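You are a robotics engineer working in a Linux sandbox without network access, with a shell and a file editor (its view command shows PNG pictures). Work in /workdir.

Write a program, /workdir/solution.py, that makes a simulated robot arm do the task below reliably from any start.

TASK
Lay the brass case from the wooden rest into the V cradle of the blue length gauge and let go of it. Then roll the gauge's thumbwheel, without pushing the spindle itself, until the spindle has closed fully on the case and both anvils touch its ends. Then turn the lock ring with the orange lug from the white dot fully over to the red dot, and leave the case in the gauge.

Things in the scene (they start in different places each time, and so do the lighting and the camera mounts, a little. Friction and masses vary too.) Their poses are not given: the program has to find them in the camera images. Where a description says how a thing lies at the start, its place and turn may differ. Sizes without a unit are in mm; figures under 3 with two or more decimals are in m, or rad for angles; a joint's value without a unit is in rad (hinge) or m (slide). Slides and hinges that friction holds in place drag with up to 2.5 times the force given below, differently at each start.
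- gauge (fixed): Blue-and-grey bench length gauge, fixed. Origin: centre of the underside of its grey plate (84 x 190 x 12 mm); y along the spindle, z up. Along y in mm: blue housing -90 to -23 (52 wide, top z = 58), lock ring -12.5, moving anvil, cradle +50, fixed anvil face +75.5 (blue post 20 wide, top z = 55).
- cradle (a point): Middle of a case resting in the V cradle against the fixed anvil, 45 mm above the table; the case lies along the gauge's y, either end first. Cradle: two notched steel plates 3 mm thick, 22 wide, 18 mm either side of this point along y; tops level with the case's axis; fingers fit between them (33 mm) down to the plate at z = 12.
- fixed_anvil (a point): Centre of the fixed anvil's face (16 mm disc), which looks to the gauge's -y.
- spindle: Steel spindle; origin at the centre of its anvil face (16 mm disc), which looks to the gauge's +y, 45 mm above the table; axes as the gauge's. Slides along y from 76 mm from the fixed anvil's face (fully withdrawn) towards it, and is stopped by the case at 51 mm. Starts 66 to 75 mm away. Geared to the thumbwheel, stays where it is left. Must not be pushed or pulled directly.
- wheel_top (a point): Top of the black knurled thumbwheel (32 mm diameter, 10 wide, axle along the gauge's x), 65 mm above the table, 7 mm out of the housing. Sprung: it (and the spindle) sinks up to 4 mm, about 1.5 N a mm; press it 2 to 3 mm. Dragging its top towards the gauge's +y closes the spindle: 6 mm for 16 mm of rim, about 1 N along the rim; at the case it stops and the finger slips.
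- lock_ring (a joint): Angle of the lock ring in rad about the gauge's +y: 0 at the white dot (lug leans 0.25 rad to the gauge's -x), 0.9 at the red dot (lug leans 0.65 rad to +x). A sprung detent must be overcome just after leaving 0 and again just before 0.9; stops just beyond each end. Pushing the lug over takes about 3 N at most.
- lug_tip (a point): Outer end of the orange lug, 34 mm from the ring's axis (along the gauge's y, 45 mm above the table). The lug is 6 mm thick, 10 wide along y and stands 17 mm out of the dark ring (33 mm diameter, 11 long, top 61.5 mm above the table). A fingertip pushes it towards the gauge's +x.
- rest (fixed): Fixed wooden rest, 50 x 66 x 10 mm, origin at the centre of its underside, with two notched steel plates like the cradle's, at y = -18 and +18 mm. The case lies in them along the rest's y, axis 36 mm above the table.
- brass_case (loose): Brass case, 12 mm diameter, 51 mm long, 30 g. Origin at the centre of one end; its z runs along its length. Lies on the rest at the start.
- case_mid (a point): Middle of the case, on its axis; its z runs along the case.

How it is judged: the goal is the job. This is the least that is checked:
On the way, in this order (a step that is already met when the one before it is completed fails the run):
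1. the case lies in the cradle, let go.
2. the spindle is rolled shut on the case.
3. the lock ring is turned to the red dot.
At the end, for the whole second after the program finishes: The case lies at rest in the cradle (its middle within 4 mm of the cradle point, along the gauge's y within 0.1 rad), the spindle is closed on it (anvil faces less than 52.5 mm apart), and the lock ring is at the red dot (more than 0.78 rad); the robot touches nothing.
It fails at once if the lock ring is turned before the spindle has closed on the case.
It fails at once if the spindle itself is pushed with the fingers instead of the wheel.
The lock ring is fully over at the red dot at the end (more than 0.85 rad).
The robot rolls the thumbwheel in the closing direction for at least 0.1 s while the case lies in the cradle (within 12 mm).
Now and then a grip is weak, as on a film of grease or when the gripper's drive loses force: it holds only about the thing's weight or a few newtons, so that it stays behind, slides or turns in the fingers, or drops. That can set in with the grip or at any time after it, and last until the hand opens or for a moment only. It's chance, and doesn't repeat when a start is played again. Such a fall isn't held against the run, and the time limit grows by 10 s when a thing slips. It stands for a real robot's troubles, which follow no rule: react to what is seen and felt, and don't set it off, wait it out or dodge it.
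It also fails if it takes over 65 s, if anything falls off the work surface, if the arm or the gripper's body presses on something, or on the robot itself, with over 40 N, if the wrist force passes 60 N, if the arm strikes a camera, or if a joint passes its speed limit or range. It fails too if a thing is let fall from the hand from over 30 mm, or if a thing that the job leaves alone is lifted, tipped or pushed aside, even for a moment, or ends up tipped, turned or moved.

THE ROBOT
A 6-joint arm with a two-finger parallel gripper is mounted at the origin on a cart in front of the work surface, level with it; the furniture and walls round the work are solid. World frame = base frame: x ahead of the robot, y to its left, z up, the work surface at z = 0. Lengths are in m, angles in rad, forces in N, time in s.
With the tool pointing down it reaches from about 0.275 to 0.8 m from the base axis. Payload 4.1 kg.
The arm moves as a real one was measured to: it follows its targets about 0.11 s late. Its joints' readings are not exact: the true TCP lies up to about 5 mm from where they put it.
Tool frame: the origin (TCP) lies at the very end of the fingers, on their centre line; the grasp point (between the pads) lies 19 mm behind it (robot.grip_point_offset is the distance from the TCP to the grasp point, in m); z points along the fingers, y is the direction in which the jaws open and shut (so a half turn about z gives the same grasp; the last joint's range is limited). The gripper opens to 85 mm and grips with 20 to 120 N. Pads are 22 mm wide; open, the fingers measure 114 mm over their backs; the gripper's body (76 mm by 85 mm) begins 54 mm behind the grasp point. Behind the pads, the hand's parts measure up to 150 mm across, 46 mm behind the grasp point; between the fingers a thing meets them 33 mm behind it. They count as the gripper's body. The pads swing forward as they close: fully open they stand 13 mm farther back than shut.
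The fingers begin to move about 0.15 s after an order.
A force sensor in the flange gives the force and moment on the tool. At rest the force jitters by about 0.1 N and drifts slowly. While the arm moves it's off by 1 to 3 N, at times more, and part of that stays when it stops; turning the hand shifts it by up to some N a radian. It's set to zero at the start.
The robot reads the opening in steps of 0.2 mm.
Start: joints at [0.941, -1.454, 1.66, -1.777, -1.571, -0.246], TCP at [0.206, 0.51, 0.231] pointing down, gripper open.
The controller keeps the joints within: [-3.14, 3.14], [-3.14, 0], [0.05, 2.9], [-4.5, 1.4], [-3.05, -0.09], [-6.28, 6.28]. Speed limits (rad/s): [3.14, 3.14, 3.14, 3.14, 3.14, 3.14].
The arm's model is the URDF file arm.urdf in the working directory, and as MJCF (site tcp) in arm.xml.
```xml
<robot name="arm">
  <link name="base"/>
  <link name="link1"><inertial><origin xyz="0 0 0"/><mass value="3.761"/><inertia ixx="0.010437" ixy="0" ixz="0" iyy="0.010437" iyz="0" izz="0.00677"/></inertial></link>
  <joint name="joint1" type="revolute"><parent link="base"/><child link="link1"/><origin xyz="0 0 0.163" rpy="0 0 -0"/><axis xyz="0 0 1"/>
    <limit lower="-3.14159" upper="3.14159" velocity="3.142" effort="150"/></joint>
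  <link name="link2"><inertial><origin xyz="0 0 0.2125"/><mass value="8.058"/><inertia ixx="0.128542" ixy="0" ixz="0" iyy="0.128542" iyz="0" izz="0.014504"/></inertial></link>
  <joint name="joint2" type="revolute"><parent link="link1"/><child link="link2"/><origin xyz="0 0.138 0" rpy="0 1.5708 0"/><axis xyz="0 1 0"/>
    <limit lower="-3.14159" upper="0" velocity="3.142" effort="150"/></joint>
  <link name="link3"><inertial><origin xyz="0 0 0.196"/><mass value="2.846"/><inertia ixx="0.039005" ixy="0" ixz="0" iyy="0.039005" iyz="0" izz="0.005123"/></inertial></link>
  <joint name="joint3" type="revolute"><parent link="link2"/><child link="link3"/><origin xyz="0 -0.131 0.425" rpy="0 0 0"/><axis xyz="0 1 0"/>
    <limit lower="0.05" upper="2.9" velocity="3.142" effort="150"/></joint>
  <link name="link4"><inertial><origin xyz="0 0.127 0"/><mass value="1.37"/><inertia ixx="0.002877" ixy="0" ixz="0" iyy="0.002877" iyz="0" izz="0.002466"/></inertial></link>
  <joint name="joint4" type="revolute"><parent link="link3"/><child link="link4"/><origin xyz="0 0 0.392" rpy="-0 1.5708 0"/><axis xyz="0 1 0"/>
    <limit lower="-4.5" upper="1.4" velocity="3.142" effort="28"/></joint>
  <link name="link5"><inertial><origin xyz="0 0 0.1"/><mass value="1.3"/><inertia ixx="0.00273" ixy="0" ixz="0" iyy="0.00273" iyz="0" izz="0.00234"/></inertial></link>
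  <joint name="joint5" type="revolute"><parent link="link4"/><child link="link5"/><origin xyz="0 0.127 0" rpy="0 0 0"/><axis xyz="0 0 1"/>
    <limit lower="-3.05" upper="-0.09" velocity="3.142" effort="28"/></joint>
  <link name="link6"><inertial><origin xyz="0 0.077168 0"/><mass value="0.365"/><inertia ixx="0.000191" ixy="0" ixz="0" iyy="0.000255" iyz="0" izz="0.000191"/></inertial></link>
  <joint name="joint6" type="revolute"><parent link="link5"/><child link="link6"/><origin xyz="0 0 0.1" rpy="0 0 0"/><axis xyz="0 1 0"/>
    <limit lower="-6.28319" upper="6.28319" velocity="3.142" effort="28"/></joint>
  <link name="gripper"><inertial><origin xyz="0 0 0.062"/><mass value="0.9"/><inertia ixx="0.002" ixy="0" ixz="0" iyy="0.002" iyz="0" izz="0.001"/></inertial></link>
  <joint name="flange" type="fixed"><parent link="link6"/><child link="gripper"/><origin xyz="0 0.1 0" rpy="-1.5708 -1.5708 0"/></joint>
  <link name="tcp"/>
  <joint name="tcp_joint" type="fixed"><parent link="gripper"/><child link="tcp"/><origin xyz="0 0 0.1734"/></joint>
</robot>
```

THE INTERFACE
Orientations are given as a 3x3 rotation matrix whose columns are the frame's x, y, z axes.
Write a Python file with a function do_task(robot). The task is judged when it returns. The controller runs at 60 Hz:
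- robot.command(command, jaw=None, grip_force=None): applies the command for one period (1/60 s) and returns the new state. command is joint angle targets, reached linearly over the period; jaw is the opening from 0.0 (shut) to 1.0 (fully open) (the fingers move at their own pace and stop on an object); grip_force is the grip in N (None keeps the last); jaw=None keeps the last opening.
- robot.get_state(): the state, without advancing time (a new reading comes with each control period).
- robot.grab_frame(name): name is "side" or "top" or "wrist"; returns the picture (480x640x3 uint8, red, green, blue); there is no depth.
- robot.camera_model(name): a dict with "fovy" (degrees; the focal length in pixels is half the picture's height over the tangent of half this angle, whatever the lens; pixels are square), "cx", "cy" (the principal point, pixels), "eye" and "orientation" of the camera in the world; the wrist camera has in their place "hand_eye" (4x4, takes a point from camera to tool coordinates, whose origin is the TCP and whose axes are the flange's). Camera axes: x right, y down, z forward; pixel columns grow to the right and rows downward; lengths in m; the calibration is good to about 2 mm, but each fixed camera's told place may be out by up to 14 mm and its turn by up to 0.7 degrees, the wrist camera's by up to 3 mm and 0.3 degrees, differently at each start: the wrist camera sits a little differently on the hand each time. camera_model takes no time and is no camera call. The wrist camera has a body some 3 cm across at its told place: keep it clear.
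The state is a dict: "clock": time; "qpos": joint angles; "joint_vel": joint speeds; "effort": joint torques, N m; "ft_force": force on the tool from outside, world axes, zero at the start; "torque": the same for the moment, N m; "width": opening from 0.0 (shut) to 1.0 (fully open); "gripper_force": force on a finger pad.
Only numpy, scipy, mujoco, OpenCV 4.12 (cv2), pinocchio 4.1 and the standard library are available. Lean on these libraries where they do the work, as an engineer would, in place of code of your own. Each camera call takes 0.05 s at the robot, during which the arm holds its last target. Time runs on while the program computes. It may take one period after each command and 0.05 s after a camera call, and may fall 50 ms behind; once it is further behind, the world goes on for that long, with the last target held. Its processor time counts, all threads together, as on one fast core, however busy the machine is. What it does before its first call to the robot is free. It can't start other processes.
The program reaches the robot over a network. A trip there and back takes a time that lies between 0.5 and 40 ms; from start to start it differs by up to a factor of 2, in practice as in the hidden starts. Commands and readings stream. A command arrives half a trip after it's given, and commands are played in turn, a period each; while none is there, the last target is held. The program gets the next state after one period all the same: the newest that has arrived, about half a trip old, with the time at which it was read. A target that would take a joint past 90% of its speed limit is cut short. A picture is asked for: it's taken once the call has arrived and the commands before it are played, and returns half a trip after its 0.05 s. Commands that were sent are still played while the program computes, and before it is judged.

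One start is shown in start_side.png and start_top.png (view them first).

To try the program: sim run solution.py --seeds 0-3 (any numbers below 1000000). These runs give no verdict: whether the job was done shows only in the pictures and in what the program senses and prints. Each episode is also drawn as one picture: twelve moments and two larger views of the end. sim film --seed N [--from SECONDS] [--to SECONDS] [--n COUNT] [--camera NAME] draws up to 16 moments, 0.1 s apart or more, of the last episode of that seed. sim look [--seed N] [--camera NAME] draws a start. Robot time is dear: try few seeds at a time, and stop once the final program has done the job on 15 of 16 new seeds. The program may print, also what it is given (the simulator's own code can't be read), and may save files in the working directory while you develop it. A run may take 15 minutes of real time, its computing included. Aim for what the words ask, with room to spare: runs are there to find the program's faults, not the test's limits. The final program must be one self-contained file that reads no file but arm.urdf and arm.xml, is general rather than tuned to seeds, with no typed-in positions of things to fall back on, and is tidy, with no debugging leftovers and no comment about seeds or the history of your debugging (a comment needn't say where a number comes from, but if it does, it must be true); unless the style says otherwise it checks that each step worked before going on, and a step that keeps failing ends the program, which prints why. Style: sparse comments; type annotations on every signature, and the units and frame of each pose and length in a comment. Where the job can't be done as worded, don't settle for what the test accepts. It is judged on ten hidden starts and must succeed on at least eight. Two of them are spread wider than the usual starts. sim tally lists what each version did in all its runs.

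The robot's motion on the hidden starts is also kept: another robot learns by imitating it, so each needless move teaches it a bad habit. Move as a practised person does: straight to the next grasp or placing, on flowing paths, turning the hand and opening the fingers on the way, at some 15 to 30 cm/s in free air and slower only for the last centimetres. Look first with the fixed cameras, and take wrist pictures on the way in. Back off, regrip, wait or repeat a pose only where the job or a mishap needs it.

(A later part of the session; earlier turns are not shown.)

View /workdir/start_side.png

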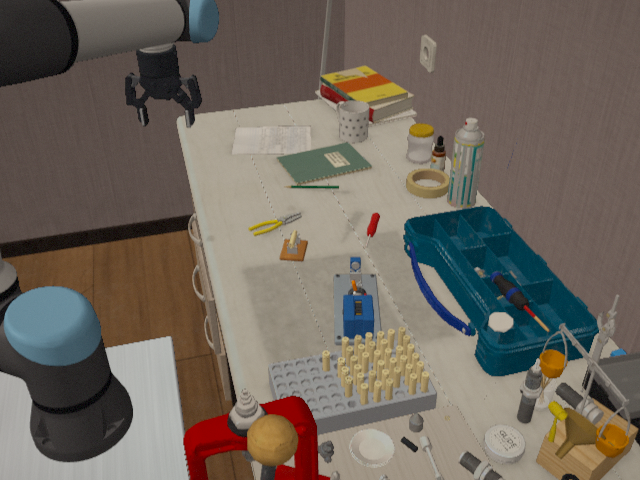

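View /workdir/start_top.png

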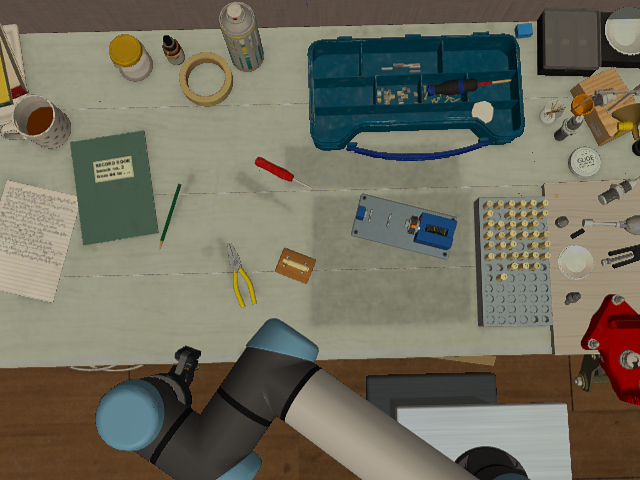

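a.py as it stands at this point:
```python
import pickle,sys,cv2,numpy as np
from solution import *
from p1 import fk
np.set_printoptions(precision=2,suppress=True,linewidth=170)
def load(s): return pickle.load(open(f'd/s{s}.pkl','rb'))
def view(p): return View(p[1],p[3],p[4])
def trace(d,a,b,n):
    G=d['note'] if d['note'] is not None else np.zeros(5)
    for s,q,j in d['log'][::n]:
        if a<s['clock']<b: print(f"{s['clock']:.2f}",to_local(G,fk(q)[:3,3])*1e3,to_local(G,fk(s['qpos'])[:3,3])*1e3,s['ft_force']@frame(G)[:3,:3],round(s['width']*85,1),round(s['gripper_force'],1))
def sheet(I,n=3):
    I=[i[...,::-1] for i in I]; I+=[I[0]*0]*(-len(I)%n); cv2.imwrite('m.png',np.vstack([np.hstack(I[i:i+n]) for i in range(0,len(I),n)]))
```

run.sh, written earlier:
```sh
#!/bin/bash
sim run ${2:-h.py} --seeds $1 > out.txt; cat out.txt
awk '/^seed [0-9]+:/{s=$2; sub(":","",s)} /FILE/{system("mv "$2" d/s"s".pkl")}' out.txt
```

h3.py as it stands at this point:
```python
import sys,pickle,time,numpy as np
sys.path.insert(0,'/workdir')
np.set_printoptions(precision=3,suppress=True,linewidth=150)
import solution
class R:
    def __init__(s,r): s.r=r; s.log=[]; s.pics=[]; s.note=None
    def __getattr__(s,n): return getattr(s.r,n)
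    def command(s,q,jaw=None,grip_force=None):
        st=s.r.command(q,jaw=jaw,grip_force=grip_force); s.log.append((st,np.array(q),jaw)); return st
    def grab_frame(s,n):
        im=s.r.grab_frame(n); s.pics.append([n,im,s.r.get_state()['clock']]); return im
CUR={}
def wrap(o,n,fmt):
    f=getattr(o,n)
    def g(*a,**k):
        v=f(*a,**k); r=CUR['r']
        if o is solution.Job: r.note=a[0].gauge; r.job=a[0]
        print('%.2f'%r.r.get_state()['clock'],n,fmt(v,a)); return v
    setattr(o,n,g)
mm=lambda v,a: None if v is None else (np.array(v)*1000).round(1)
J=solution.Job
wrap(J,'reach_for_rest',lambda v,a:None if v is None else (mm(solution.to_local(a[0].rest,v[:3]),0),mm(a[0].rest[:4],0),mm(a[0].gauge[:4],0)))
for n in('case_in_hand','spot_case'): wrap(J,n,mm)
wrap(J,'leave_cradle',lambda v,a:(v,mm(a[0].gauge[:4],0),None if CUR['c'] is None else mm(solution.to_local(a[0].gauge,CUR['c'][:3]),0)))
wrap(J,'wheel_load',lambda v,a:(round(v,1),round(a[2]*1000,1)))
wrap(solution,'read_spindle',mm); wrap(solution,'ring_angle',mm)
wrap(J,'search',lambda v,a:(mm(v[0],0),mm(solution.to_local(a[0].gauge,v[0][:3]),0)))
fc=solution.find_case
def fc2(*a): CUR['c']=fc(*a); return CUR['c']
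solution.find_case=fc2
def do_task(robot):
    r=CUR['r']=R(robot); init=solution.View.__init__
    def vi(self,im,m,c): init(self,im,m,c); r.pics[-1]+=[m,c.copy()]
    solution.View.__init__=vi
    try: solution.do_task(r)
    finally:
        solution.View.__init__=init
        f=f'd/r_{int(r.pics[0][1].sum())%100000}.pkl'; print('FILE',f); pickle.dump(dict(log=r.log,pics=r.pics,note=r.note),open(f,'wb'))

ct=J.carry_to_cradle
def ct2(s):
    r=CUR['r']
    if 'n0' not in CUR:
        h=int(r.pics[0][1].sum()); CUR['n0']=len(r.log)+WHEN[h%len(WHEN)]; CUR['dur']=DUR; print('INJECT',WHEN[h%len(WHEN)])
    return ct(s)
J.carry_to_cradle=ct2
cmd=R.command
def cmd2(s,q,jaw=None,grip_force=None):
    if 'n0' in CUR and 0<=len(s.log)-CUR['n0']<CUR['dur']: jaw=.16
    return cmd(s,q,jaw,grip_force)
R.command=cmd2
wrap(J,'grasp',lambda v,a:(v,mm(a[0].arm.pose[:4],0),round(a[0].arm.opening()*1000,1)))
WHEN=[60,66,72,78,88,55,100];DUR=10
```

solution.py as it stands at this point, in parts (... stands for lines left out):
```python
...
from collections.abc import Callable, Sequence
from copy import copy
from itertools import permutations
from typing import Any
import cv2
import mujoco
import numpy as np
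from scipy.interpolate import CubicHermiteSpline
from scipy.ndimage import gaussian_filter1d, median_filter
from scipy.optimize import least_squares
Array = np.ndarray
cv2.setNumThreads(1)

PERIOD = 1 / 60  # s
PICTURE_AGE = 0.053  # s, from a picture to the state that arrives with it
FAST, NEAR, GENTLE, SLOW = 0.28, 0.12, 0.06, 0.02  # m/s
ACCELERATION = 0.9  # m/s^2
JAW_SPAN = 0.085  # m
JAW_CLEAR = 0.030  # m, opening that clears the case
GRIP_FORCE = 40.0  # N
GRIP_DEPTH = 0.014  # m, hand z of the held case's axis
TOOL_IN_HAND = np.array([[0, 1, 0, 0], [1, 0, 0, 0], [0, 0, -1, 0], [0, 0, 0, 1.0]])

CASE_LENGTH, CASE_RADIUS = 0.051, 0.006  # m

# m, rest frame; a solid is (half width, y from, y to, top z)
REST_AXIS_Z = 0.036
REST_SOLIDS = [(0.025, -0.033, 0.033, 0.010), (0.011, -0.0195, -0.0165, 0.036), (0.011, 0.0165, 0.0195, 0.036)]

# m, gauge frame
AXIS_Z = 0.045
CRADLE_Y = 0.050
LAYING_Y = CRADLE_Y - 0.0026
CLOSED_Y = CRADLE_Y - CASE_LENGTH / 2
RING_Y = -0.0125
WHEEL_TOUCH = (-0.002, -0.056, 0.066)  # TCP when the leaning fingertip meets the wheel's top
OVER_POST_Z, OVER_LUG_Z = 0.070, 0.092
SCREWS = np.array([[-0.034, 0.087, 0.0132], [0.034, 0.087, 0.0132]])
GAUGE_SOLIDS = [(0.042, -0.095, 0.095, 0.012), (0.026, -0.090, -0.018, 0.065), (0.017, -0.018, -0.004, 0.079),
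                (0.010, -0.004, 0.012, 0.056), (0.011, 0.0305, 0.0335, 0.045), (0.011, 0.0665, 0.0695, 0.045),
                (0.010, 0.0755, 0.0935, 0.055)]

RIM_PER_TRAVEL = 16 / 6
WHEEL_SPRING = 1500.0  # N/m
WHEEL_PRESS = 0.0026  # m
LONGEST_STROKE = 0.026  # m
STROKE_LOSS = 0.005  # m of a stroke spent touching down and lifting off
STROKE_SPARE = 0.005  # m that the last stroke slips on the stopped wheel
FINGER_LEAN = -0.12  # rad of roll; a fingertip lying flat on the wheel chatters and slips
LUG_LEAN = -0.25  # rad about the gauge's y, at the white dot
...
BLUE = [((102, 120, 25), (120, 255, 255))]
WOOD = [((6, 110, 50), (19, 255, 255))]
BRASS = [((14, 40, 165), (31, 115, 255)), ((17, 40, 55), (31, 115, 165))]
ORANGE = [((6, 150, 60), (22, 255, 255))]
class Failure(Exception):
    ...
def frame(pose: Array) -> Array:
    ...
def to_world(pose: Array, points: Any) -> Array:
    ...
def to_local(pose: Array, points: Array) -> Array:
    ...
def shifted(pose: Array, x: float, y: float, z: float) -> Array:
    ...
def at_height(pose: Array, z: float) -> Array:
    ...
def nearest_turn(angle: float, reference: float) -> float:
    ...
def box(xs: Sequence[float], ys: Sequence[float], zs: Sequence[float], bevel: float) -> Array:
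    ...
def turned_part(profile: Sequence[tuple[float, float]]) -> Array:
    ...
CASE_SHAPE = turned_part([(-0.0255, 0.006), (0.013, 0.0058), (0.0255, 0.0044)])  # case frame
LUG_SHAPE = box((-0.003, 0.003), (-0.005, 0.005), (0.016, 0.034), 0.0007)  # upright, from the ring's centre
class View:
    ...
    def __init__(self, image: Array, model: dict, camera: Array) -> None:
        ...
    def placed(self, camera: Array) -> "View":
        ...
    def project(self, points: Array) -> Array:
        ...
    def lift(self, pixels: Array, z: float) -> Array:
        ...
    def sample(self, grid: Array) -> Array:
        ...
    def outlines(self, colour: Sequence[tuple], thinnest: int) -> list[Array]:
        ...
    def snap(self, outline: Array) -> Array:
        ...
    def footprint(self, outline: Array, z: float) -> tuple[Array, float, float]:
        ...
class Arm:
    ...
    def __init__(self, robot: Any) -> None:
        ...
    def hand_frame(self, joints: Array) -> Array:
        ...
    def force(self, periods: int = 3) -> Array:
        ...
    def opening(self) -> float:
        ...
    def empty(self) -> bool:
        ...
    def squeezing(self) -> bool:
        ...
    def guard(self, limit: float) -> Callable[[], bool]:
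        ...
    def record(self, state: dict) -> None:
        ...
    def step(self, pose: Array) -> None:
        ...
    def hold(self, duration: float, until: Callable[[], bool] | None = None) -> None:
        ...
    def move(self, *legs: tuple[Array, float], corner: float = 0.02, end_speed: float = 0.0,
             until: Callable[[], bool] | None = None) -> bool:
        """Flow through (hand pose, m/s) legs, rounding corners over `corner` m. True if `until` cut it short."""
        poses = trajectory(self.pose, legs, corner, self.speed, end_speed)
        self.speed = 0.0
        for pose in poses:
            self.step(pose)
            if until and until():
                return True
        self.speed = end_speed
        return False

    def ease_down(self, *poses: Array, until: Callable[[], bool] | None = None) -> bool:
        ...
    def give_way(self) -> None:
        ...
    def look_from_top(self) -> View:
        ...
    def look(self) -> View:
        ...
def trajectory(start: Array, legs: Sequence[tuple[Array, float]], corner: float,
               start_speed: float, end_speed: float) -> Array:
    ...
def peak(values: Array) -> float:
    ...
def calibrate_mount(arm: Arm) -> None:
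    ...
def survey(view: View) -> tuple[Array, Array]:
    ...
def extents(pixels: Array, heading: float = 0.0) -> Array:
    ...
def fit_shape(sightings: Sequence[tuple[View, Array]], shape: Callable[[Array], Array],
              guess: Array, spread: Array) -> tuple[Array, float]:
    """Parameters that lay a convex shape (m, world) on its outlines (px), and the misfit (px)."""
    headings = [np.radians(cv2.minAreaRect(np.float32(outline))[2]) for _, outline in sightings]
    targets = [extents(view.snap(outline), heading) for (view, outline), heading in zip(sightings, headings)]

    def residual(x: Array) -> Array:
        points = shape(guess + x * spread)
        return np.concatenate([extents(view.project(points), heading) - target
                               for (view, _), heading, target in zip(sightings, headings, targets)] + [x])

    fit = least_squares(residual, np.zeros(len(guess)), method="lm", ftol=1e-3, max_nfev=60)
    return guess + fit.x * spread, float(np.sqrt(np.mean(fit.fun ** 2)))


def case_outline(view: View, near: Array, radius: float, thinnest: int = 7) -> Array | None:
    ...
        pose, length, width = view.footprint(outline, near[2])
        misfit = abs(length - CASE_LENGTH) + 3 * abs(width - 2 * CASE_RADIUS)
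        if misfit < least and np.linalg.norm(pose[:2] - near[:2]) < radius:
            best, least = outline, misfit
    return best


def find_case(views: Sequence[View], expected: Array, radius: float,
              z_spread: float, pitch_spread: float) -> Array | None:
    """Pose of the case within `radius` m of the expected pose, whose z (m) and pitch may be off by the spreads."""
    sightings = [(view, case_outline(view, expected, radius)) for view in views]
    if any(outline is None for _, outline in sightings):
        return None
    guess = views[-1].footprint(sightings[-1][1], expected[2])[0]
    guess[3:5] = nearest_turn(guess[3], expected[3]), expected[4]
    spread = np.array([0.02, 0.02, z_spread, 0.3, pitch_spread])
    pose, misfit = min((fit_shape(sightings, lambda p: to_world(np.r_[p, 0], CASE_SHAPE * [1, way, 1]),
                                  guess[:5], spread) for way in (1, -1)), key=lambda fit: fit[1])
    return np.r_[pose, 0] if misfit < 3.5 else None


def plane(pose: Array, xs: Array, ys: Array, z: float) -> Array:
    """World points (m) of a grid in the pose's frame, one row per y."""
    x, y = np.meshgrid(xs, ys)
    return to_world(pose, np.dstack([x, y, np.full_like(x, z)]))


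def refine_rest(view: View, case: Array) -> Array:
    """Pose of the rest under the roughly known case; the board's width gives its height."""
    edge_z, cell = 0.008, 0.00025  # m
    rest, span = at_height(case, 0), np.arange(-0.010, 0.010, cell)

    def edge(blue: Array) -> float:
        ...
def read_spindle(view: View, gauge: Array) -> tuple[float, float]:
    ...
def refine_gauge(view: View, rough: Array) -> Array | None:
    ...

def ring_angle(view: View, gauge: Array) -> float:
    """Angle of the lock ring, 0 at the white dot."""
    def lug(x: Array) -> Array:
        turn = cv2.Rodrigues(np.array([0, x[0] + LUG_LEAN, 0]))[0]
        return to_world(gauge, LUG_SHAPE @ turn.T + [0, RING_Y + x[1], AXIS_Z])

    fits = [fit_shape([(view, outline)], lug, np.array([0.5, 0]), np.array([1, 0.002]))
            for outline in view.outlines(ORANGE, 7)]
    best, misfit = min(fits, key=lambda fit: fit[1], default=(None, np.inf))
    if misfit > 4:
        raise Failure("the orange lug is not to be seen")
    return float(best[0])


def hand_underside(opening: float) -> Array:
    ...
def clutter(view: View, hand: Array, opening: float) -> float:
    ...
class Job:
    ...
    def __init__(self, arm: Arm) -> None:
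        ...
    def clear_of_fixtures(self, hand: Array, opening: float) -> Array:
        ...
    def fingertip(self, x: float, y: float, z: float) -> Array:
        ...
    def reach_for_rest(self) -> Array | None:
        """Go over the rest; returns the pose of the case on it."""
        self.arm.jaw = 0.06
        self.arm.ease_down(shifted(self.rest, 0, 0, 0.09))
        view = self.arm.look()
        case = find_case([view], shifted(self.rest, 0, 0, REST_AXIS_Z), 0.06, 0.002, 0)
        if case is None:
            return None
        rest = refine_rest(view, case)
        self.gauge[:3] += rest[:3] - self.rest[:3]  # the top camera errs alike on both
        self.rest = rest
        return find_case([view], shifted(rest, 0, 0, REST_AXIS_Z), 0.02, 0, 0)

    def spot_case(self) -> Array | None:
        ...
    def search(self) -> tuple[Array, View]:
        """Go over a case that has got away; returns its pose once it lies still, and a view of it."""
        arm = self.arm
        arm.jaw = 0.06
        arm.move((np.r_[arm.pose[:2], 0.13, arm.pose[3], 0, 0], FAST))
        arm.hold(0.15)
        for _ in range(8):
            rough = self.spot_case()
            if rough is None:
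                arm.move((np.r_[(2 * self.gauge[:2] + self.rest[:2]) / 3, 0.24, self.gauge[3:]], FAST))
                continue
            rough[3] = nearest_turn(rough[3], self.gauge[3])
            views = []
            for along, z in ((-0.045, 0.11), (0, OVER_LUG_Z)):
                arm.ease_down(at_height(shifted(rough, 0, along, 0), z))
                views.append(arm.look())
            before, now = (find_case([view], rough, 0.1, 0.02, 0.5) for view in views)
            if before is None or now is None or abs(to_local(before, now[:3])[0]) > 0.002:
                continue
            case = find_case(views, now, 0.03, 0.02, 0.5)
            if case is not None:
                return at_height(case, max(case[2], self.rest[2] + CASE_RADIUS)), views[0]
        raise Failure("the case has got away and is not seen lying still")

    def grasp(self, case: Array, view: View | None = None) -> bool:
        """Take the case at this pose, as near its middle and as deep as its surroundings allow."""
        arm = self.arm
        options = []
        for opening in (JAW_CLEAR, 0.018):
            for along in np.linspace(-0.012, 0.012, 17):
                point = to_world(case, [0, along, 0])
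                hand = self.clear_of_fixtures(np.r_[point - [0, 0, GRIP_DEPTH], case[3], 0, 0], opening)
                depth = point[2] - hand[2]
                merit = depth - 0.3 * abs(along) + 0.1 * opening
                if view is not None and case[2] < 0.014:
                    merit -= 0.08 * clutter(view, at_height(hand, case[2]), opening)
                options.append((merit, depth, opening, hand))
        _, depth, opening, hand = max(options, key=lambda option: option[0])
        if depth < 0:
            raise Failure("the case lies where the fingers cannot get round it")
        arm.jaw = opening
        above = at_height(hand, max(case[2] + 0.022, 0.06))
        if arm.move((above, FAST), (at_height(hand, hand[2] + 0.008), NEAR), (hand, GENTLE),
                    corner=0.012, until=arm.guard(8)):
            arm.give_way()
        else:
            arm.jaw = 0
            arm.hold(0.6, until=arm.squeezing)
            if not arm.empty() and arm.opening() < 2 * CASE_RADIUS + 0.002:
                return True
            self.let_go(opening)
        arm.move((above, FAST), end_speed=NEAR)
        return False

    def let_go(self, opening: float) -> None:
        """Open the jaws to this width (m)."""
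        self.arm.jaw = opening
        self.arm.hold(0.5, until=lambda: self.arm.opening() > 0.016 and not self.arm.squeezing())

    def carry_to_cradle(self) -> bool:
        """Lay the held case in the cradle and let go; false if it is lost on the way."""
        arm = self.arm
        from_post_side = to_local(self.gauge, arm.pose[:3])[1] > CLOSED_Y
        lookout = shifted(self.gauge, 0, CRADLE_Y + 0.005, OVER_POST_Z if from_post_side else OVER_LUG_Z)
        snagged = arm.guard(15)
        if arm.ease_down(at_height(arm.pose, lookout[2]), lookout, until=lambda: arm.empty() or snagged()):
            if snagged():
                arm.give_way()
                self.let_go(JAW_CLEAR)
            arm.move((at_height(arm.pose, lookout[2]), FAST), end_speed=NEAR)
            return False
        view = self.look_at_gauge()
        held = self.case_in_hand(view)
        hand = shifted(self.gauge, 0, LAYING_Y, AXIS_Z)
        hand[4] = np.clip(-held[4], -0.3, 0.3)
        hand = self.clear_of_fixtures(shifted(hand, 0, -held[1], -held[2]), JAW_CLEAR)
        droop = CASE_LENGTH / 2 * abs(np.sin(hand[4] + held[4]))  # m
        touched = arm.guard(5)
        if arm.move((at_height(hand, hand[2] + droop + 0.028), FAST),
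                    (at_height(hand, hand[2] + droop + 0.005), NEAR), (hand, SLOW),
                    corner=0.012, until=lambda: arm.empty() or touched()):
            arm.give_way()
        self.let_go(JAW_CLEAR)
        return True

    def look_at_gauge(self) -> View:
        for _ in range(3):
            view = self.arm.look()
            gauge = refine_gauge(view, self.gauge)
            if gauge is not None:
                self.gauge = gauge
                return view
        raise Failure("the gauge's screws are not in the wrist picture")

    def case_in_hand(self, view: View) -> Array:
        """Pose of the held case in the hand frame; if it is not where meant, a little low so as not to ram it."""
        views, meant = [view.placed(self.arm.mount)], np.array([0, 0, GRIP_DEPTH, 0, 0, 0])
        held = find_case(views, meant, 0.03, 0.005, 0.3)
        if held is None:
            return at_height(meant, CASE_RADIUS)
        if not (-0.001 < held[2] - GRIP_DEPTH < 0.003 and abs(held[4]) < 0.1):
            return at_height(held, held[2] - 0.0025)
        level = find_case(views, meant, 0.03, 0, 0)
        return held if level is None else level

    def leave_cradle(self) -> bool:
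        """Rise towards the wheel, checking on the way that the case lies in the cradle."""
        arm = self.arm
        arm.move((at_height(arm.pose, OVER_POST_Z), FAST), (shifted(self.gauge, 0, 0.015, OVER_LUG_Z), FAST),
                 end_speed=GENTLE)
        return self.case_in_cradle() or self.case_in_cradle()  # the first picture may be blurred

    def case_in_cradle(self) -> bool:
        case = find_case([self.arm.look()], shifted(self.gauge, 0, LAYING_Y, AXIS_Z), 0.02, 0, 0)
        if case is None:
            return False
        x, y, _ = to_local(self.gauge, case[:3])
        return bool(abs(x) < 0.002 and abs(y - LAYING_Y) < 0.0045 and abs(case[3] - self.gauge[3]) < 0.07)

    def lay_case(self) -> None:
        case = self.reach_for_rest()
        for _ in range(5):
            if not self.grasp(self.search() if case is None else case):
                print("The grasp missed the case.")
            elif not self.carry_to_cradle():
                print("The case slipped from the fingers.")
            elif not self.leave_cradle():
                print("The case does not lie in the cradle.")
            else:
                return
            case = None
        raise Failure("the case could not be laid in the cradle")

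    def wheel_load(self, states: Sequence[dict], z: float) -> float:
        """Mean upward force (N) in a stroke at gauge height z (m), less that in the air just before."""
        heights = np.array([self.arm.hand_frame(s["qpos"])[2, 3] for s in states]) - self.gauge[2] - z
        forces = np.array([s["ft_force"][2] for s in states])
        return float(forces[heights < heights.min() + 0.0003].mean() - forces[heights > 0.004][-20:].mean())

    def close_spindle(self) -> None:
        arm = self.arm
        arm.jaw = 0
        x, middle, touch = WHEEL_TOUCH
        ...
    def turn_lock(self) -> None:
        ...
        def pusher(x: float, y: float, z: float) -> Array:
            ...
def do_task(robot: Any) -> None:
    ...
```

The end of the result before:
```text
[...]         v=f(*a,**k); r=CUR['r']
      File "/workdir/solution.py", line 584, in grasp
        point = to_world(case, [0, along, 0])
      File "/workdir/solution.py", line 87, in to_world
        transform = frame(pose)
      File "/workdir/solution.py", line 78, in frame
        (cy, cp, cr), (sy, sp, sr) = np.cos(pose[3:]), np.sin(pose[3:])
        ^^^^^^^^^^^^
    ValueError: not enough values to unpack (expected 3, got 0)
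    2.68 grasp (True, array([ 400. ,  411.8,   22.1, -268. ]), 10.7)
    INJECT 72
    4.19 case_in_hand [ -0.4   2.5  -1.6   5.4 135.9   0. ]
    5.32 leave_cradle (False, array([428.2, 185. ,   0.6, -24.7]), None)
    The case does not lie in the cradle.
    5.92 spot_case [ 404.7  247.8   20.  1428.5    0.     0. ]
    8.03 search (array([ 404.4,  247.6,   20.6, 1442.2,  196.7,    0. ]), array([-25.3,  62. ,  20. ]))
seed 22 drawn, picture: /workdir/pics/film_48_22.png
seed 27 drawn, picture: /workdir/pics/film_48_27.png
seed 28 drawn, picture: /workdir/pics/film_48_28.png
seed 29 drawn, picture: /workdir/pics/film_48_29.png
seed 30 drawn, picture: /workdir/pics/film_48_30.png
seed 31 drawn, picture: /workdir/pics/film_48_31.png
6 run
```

```bash
cd /workdir; python -c "
from a import *
import solution as S
for i in (29,30):
  d=load(i);t=max(d['log'],key=lambda l:np.linalg.norm(l[0]['ft_force']))[0]['clock'];trace(d,t-.6,t+.3,3);print()
I=[]
for i in (28,29,30,31):
  P=load(i)['pics'][-2:]
  for p in P:
    v=view(p);im=v.image.copy()
    for o in v.outlines(BRASS,7): print(i,v.footprint(o,.02)); o=o.astype(int); im[o[:,1],o[:,0]]=(255,0,0)
    I.append(im[:,100:560])
sheet(I,4)"
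```

View /workdir/m.png

```text
4.32 [ 0.8  58.97 68.54] [ 0.83 59.86 69.76] [-1.35  0.93  0.05] 10.4 40.1
4.37 [ 0.61 56.24 66.2 ] [ 0.81 59.82 69.43] [-1.46  1.59  0.13] 10.4 40.1
4.42 [ 0.31 52.2  62.48] [ 0.86 59.42 69.01] [-1.39  2.07  0.67] 10.4 40.1
4.47 [ 0.1  49.25 57.16] [ 0.78 57.93 67.67] [-1.57  1.75  0.13] 10.4 40.1
4.52 [ 0.01 47.91 49.98] [ 0.68 55.24 65.19] [-1.42  1.3   0.5 ] 13.3 0.0
4.57 [-0.   47.84 44.  ] [ 0.53 52.28 61.23] [-1.67  0.5   1.21] 13.5 0.0
4.62 [-0.   47.84 39.37] [ 0.4 50.  55.8] [-1.38  0.63  0.7 ] 13.7 0.0
4.67 [-0.   47.84 36.07] [ 0.2  48.74 49.82] [-1.4   0.21 -0.65] 11.3 0.0
4.72 [-0.   47.84 34.02] [ 0.11 48.4  44.48] [-4.19  8.1   7.4 ] 4.2 12.9
4.77 [ 0.01 47.9  35.15] [ 0.28 49.76 40.69] [-4.74 30.27 13.76] 0.7 20.6
4.82 [ 0.05 48.08 38.51] [ 0.83 50.66 38.46] [-7.46 30.4  35.84] 0.3 21.6
4.87 [ 0.09 48.29 42.53] [ 1.45 50.82 38.04] [-3.76 28.52 32.35] 0.2 21.0
4.92 [ 0.1  48.39 44.31] [ 1.15 50.92 38.91] [ 0.04 29.21 11.72] 0.2 16.3
4.97 [ 0.11 48.4  44.48] [ 0.49 50.66 40.74] [-2.4  23.32  6.68] 0.2 12.4
5.02 [ 0.11 48.4  44.48] [ 0.37 50.23 42.88] [-2.96 15.98  7.63] 0.2 8.6
5.07 [ 0.11 48.4  44.48] [ 0.42 49.8  44.18] [-2.23 13.09  7.77] 0.2 7.5

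4.23 [-0.18 60.42 70.1 ] [-0.08 61.29 72.42] [-1.68 -0.61  0.25] 11.6 7.3
4.28 [-0.18 60.42 69.1 ] [-0.13 60.72 71.59] [-1.49 -0.96  0.05] 11.6 7.3
4.41 [-0.17 59.53 68.37] [-0.23 60.44 69.55] [-1.35  0.31 -0.12] 12.6 0.0
4.46 [-0.13 56.76 66.09] [-0.21 60.35 69.2 ] [-0.96 -0.44  0.28] 13.5 0.0
4.51 [-0.07 52.65 62.49] [-0.08 59.64 68.59] [-0.81 -0.39  0.51] 13.7 0.0
4.56 [-0.02 49.64 57.33] [-0.05 57.67 66.9 ] [-0.53 -0.69  0.76] 13.7 0.0
4.61 [-0.   48.22 50.25] [ 0.08 54.66 64.04] [-0.8  -0.33  0.39] 13.7 0.0
4.66 [-0.   48.12 44.21] [ 0.19 51.76 59.7 ] [-0.83 -0.42  1.09] 11.3 0.0
4.71 [-0.   48.12 39.53] [ 0.22 49.75 54.04] [-1.69 -0.49  0.13] 4.0 0.0
4.76 [ 0.02 48.25 40.65] [ 0.1  48.76 48.13] [-2.12 -0.51  1.13] 0.2 0.6
4.81 [ 0.07 48.62 44.01] [ 0.82 48.53 44.68] [ 0.86  4.54 11.83] 0.0 5.1
4.86 [ 0.15 49.2  49.13] [ 1.04 48.88 43.53] [-3.41  8.95 24.84] 0.0 12.9
4.91 [ 0.2 49.6 52.7] [ 0.79 49.28 44.68] [0.44 5.93 4.85] 0.0 4.2
4.96 [ 0.22 49.74 53.98] [ 0.16 49.22 47.16] [-0.96 -0.37 -0.5 ] 0.0 0.0
5.01 [ 0.22 49.75 54.04] [ 0.21 49.37 50.27] [-0.7  -0.37  0.51] 0.0 0.0
5.06 [ 0.22 49.75 54.04] [ 0.33 49.58 52.44] [-0.54 -0.16  0.14] 0.0 0.0

28 (array([ 0.45,  0.25,  0.02, -0.29,  0.  ,  0.  ]), 0.04761418533325195, 0.012605281829833984)
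28 (array([ 0.45,  0.24,  0.02, -0.28,  0.  ,  0.  ]), 0.05186811447143555, 0.012816964149475097)
29 (array([ 0.45,  0.17,  0.02, -0.1 ,  0.  ,  0.  ]), 0.04805637359619141, 0.013622618675231934)
29 (array([ 0.45,  0.16,  0.02, -0.07,  0.  ,  0.  ]), 0.05326258087158203, 0.013533251762390137)
30 (array([0.49, 0.17, 0.02, 0.34, 0.  , 0.  ]), 0.047558746337890624, 0.012263080596923829)
30 (array([0.49, 0.17, 0.02, 0.34, 0.  , 0.  ]), 0.051833736419677735, 0.012489901542663575)
31 (array([0.4 , 0.25, 0.02, 1.43, 0.  , 0.  ]), 0.051765281677246096, 0.011415316581726074)
31 (array([0.4 , 0.25, 0.02, 1.43, 0.  , 0.  ]), 0.05337824630737305, 0.011600452423095703)
```

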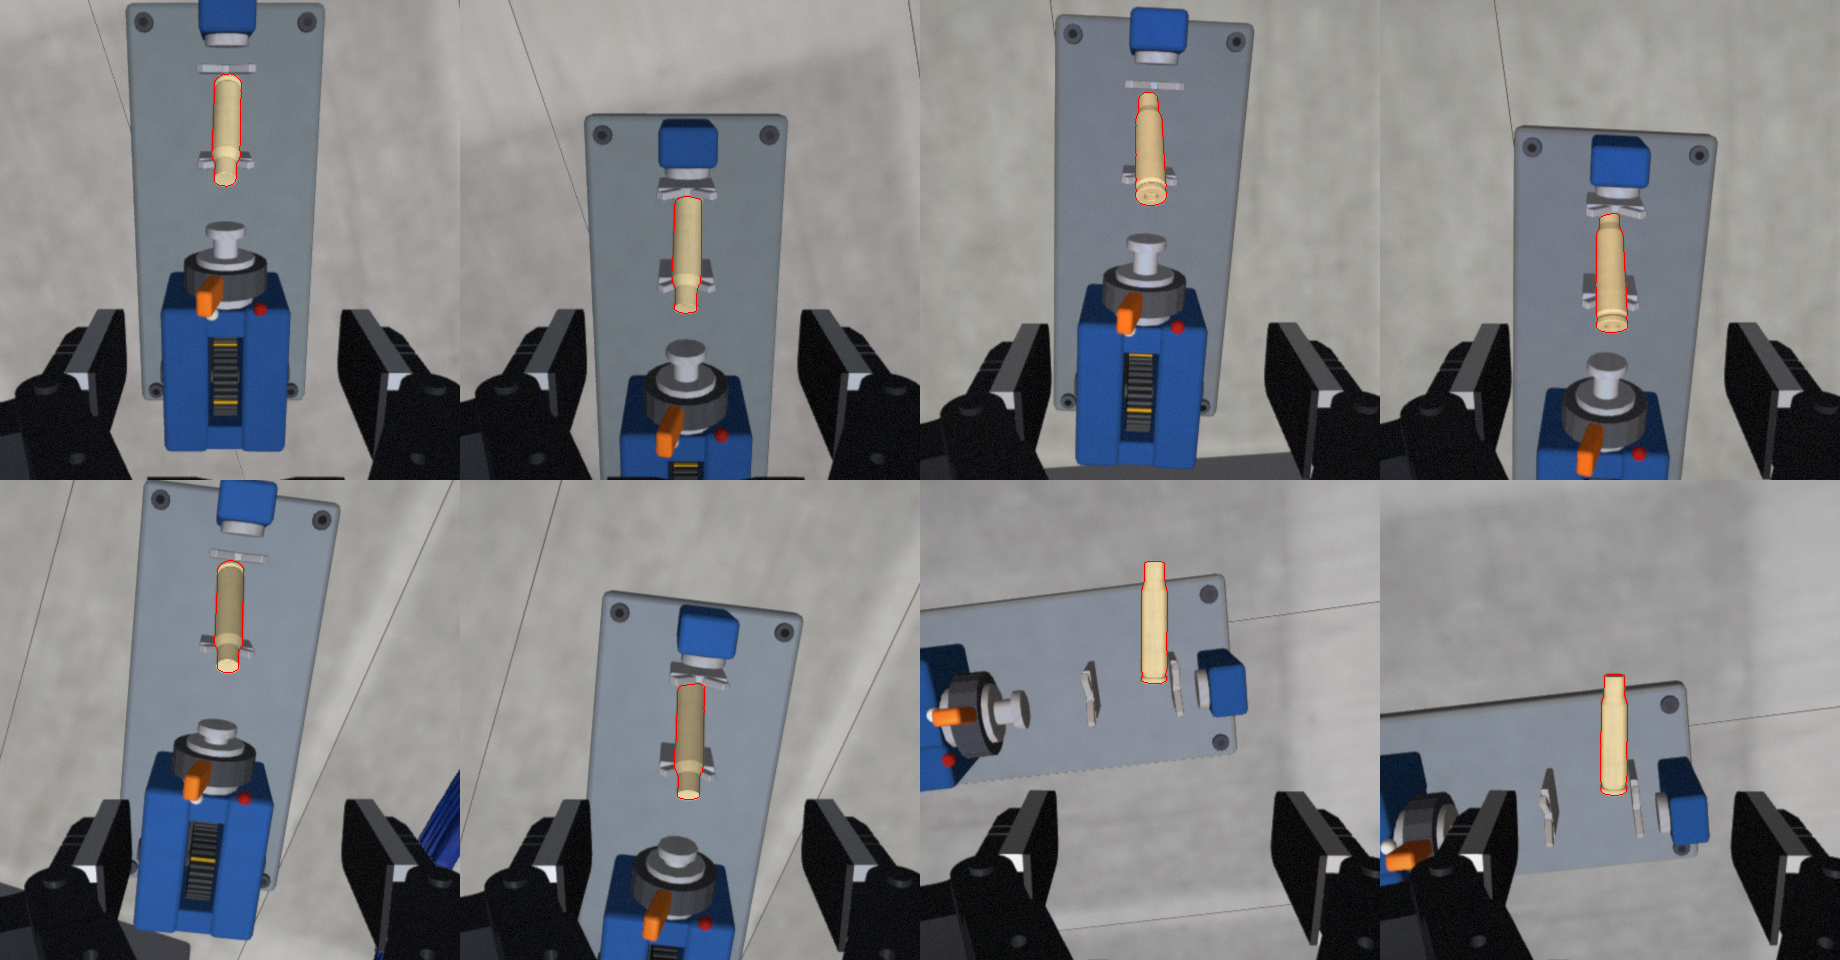

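```bash
cd /workdir; python - <<'E'
s=open('solution.py').read()
def rep(a,b,n=1):
    global s
    assert s.count(a)==n,(a,s.count(a))
    s=s.replace(a,b)
def cut(a,b,new):
    global s
    i=s.index(a); j=s.index(b,i); s=s[:i]+new+s[j:]
rep("GRIP_FORCE = 40.0","GRIP_FORCE = 25.0")
cut("def find_case(","def plane(",'''def find_case(views: Sequence[View], expected: Array, radius: float,
              z_spread: float = 0.0, pitches: Sequence[float] = ()) -> Array | None:
    """Pose of the case within `radius` m of the expected pose and about `z_spread` m of its height.

    The case is taken to be level unless pitches to start the fit from are given.
    """
    sightings = [(view, case_outline(view, expected, radius)) for view in views]
    if any(outline is None for _, outline in sightings):
        return None
    guess = views[-1].footprint(sightings[-1][1], expected[2])[0][:4]
    guess[3] = nearest_turn(guess[3], expected[3])
    sightings = [(view, view.snap(outline)) for view, outline in sightings]
    spread = np.array([0.02, 0.02, z_spread, 0.3, 0.5 if pitches else 0])
    fits = [fit_shape(sightings, lambda p: to_world(np.r_[p, 0], CASE_SHAPE * [1, way, 1]), np.r_[guess, pitch], spread)
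            for way in (1, -1) for pitch in pitches or [0]]
    pose, misfit = min(fits, key=lambda fit: fit[1])
    return np.r_[pose, 0] if misfit < 3.5 else None


''')
rep("extents(view.snap(outline), heading) for (view, outline), heading","extents(outline, heading) for (_, outline), heading")
rep("fit_shape([(view, outline)], lug","fit_shape([(view, view.snap(outline))], lug")
rep("0.06, 0.002, 0)","0.06, 0.002)"); rep("0.02, 0, 0)","0.02)",2)
rep("CASE_LENGTH, CASE_RADIUS = 0.051, 0.006  # m\n","CASE_LENGTH, CASE_RADIUS = 0.051, 0.006  # m\nANY_PITCH = (-0.9, 0.0, 0.9)  # rad\n")
rep("RING_Y = -0.0125\n","RING_Y = -0.0125\nREGRIP_SPOT = (-0.027, CRADLE_Y, 0.012)  # on the plate, beside the cradle\n")
cut("            before, now = (","            if case is not None:\n                return at_h","            case = find_case(views, rough, 0.1, 0.02, ANY_PITCH)  # fits both views only if it has not moved\n")
rep('''view: View | None = None) -> bool:
        """Take the case at this pose, as near its middle and as deep as its surroundings allow."""''','''view: View | None = None) -> Array | None:
        """Take the case as near its middle and as deep as there is room for; returns its pose in the hand frame."""''')
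rep("                return True\n            self.let_go(opening)","                return np.r_[to_local(hand, case[:3]), 0, case[4], 0]\n            self.let_go(opening)")
rep("end_speed=NEAR)\n        return False\n\n    def let_go","end_speed=NEAR)\n        return None\n\n    def let_go")
cut("    def carry_to_cradle","    def look_at_gauge",'''    def carry_to_cradle(self, grasped: Array) -> Array | None:
        """Bring the case over the cradle; takes and returns its pose in the hand frame, None if it is lost."""
        arm = self.arm
        passes_low = to_local(self.gauge, arm.pose[:3])[1] > CLOSED_Y and abs(grasped[4]) < 0.3
        lookout = shifted(self.gauge, 0, CRADLE_Y + 0.005, OVER_POST_Z if passes_low else OVER_LUG_Z)
        snagged = arm.guard(15)
        if arm.ease_down(at_height(arm.pose, lookout[2]), lookout, until=lambda: arm.empty() or snagged()):
            if snagged():
                arm.give_way()
                self.let_go(JAW_CLEAR)
            arm.move((at_height(arm.pose, lookout[2]), FAST), end_speed=NEAR)
            return None
        held = self.case_in_hand(self.look_at_gauge(), grasped)
        return None if arm.empty() else held

    def set_down(self, hand: Array, droop: float, opening: float) -> None:
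        """Lower to a hand pose, slowly from `droop` m earlier than for a level case, and open to `opening` m."""
        arm = self.arm
        hand = self.clear_of_fixtures(hand, opening)
        touched = arm.guard(5)
        if arm.move((at_height(hand, hand[2] + droop + 0.028), FAST),
                    (at_height(hand, hand[2] + droop + 0.005), NEAR), (hand, SLOW),
                    corner=0.012, until=lambda: arm.empty() or touched()):
            arm.give_way()
        self.let_go(opening)

    def put_in_cradle(self, held: Array) -> None:
        """Lay the case, held at this pose in the hand frame, in the cradle."""
        hand = shifted(self.gauge, 0, LAYING_Y, AXIS_Z)
        hand[4] = np.clip(-held[4], -0.3, 0.3)
        droop = CASE_LENGTH / 2 * abs(np.sin(hand[4] + held[4]))  # m
        self.set_down(shifted(hand, 0, -held[1], -held[2]), droop, JAW_CLEAR)

    def put_aside(self, held: Array) -> None:
        """Stand a steeply held case (pose in the hand frame) on the plate and let it tip flat between the pads."""
        low_end = CASE_LENGTH / 2 * abs(np.sin(held[4])) + CASE_RADIUS * abs(np.cos(held[4]))  # m below its middle
        hand = shifted(shifted(self.gauge, *REGRIP_SPOT), 0, 0, low_end - held[2])
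        self.arm.move((at_height(hand, self.arm.pose[2]), FAST), end_speed=GENTLE)
        self.set_down(hand, 0.004, JAW_NARROW)
        self.arm.hold(0.3)

''')
cut("    def case_in_hand","    def leave_cradle",'''    def case_in_hand(self, view: View, grasped: Array) -> Array:
        """Pose of the held case in the hand frame; put a little low if the hold is unusual, so as not to ram it."""
        views = [view.placed(self.arm.mount)]
        held = find_case(views, grasped, 0.03, 0.005, [grasped[4]])
        if held is not None and -0.001 < held[2] - GRIP_DEPTH < 0.003 and abs(held[4]) < 0.1:
            level = find_case(views, at_height(grasped, GRIP_DEPTH), 0.03)
            return held if level is None else level
        held = find_case(views, grasped, 0.03, 0.005, ANY_PITCH)
        held = grasped if held is None else held
        return at_height(held, held[2] - 0.0025)

''')
cut("    def lay_case","    def wheel_load",'''    def lay_case(self) -> None:
        case = self.reach_for_rest()
        for _ in range(5):
            grasped = self.grasp(*self.search()) if case is None else self.grasp(case)
            held = None if grasped is None else self.carry_to_cradle(grasped)
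            if held is None:
                print("The case is not in the fingers.")
            elif abs(held[4]) > 0.55:
                print("The case hangs too steeply for the cradle.")
                self.put_aside(held)
            else:
                self.put_in_cradle(held)
                if self.leave_cradle():
                    return
                print("The case does not lie in the cradle.")
            case = None
        raise Failure("the case could not be laid in the cradle")

''')
rep("(JAW_CLEAR, 0.018)","(JAW_CLEAR, JAW_NARROW)")
rep("JAW_CLEAR = 0.030  # m, opening that clears the case","JAW_CLEAR, JAW_NARROW = 0.030, 0.018  # m, openings that clear the case")
open('solution.py','w').write(s)
E
sed -i 's/def ct2(s)/def ct2(s,g)/; s/return ct(s)/return ct(s,g)/; s/lambda v,a:(v,mm(a\[0\].arm/lambda v,a:(mm(v,0),mm(a[0].arm/' inj.txt
python -c "
from a import *
for i in (22,28,29,30,31):
  V=[view(p) for p in load(i)['pics'][-2:]]; r=V[1].footprint(V[1].outlines(BRASS,7)[0],.02)[0]; print(find_case(V,r,.1,.02,ANY_PITCH)*1000)"
(cat h.py inj.txt; echo "WHEN=[60,66,72,78,88,55,100];DUR=10") > h3.py; ./run.sh 22,28,31 h3.py | grep -v -e FILE -e wheel_load -e reach_for
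```

```text
[459.85 361.04   7.18 192.03  60.13   0.  ]
[ 453.64  251.62   38.42 -342.29 -909.28    0.  ]
[ 446.63  172.78   37.78  -98.77 -904.93    0.  ]
[ 491.38  173.05   37.24  281.53 -924.65    0.  ]
[ 404.44  247.6    20.54 1440.95  195.74    0.  ]
seed 22: ran (18.22 s, 0.05 s of it while the program computed)
  peaks (forces smoothed over 0.04 s; joint_speed as a share of its limit): {'wrist_N': 5.81, 'joint_speed': 0.58}
  printed:
    2.81 grasp (array([ 0.,  0., 14.,  0.,  0.,  0.]), array([467.1, 486.5,  23.2, 268.5]), 10.9)
    INJECT 55
    The case is not in the fingers.
    4.89 spot_case [461.6 349.1  20.  142.9   0.    0. ]
    6.33 search (array([462.3, 349.1,   7.2, 143.6,  77.2,   0. ]), array([  1.7, 138.7,   6. ]))
    7.53 grasp (array([ 0. ,  0. ,  4. ,  0. , 77.2,  0. ]), array([462.3, 349.1,   3.2, 143.6]), 10.6)
    8.79 case_in_hand [  0.   -0.4   0.4   2.7 -26.7   0. ]
    10.22 leave_cradle (True, array([474.7, 210.2,   0.9,  89.6]), array([-0.3, 48.7, 45. ]))
    11.82 read_spindle [14.9 22.4]
    13.03 read_spindle [22.6 22.6]
    14.00 read_spindle [24.5 24.5]
    16.90 ring_angle 916.5
seed 28: ran (23.06 s)
  peaks (forces smoothed over 0.04 s; joint_speed as a share of its limit): {'wrist_N': 3.9, 'joint_speed': 0.6}
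  printed:
    2.67 grasp (array([ 0.,  0., 14.,  0.,  0.,  0.]), array([365.1, 406.1,  22.2, 354.1]), 10.9)
    INJECT 60
    The case is not in the fingers.
    4.82 spot_case [ 450.6  243.3   20.  -186.     0.     0. ]
    6.39 search (array([ 452.4,  252. ,   38.4, -187.1, -903.2,    0. ]), array([-0.9, 43. , 38.2]))
    7.41 grasp (array([   0. ,   -3.7,   18.7,    0. , -903.2,    0. ]), array([ 453.1,  255.7,   19.7, -187.1]), 10.9)
    8.39 case_in_hand [   0.1   -4.7   12.3   -7.6 -840.3    0. ]
    The case hangs too steeply for the cradle.
    10.97 spot_case [ 426.8  257.6   20.  -284.7    0.     0. ]
    12.48 search (array([ 426.9,  257. ,   20.5, -279.7,  185. ,    0. ]), array([-26.9,  42.7,  19.9]))
    13.53 grasp (array([ -0. ,  -2.9,   5.9,   0. , 185. ,   0. ]), array([ 427.7,  259.9,   14.6, -279.7]), 10.7)
    14.52 case_in_hand [-0.  -2.7  2.2  2.3 43.6  0. ]
    15.98 leave_cradle (True, array([ 440.8,  208.3,    0.8, -285.5]), array([-0.1, 46.5, 45. ]))
    17.59 read_spindle [17.3 22.1]
    18.83 read_spindle [24.4 24.4]
    21.74 ring_angle 917.9
seed 31: ran (9.09 s, 0.06 s of it while the program computed)
  peaks (forces smoothed over 0.04 s; joint_speed as a share of its limit): {'wrist_N': 1.42, 'joint_speed': 0.53}
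  printed:
    2.68 grasp (array([ 0.,  0., 14.,  0.,  0.,  0.]), array([ 400. ,  411.8,   22.1, -268. ]), 10.9)
    INJECT 72
    4.19 case_in_hand [ -0.3   2.3  -4.9  17.2 148.7   0. ]
    5.32 leave_cradle (False, array([428.2, 185. ,   0.6, -24.7]), None)
    The case does not lie in the cradle.
    5.92 spot_case [ 400.3  228.2   20.  -868.8    0.     0. ]
    7.72 search (array([ 400.1,  227.4,   19. , -864.3,  138.9,    0. ]), array([-29.1,  41.7,  18.3]))
    Stopped: the case lies where the fingers cannot get round it.
seed 22 drawn, picture: /workdir/pics/film_51_22.png
seed 28 drawn, picture: /workdir/pics/film_51_28.png
seed 31 drawn, picture: /workdir/pics/film_51_31.png
3 run
```

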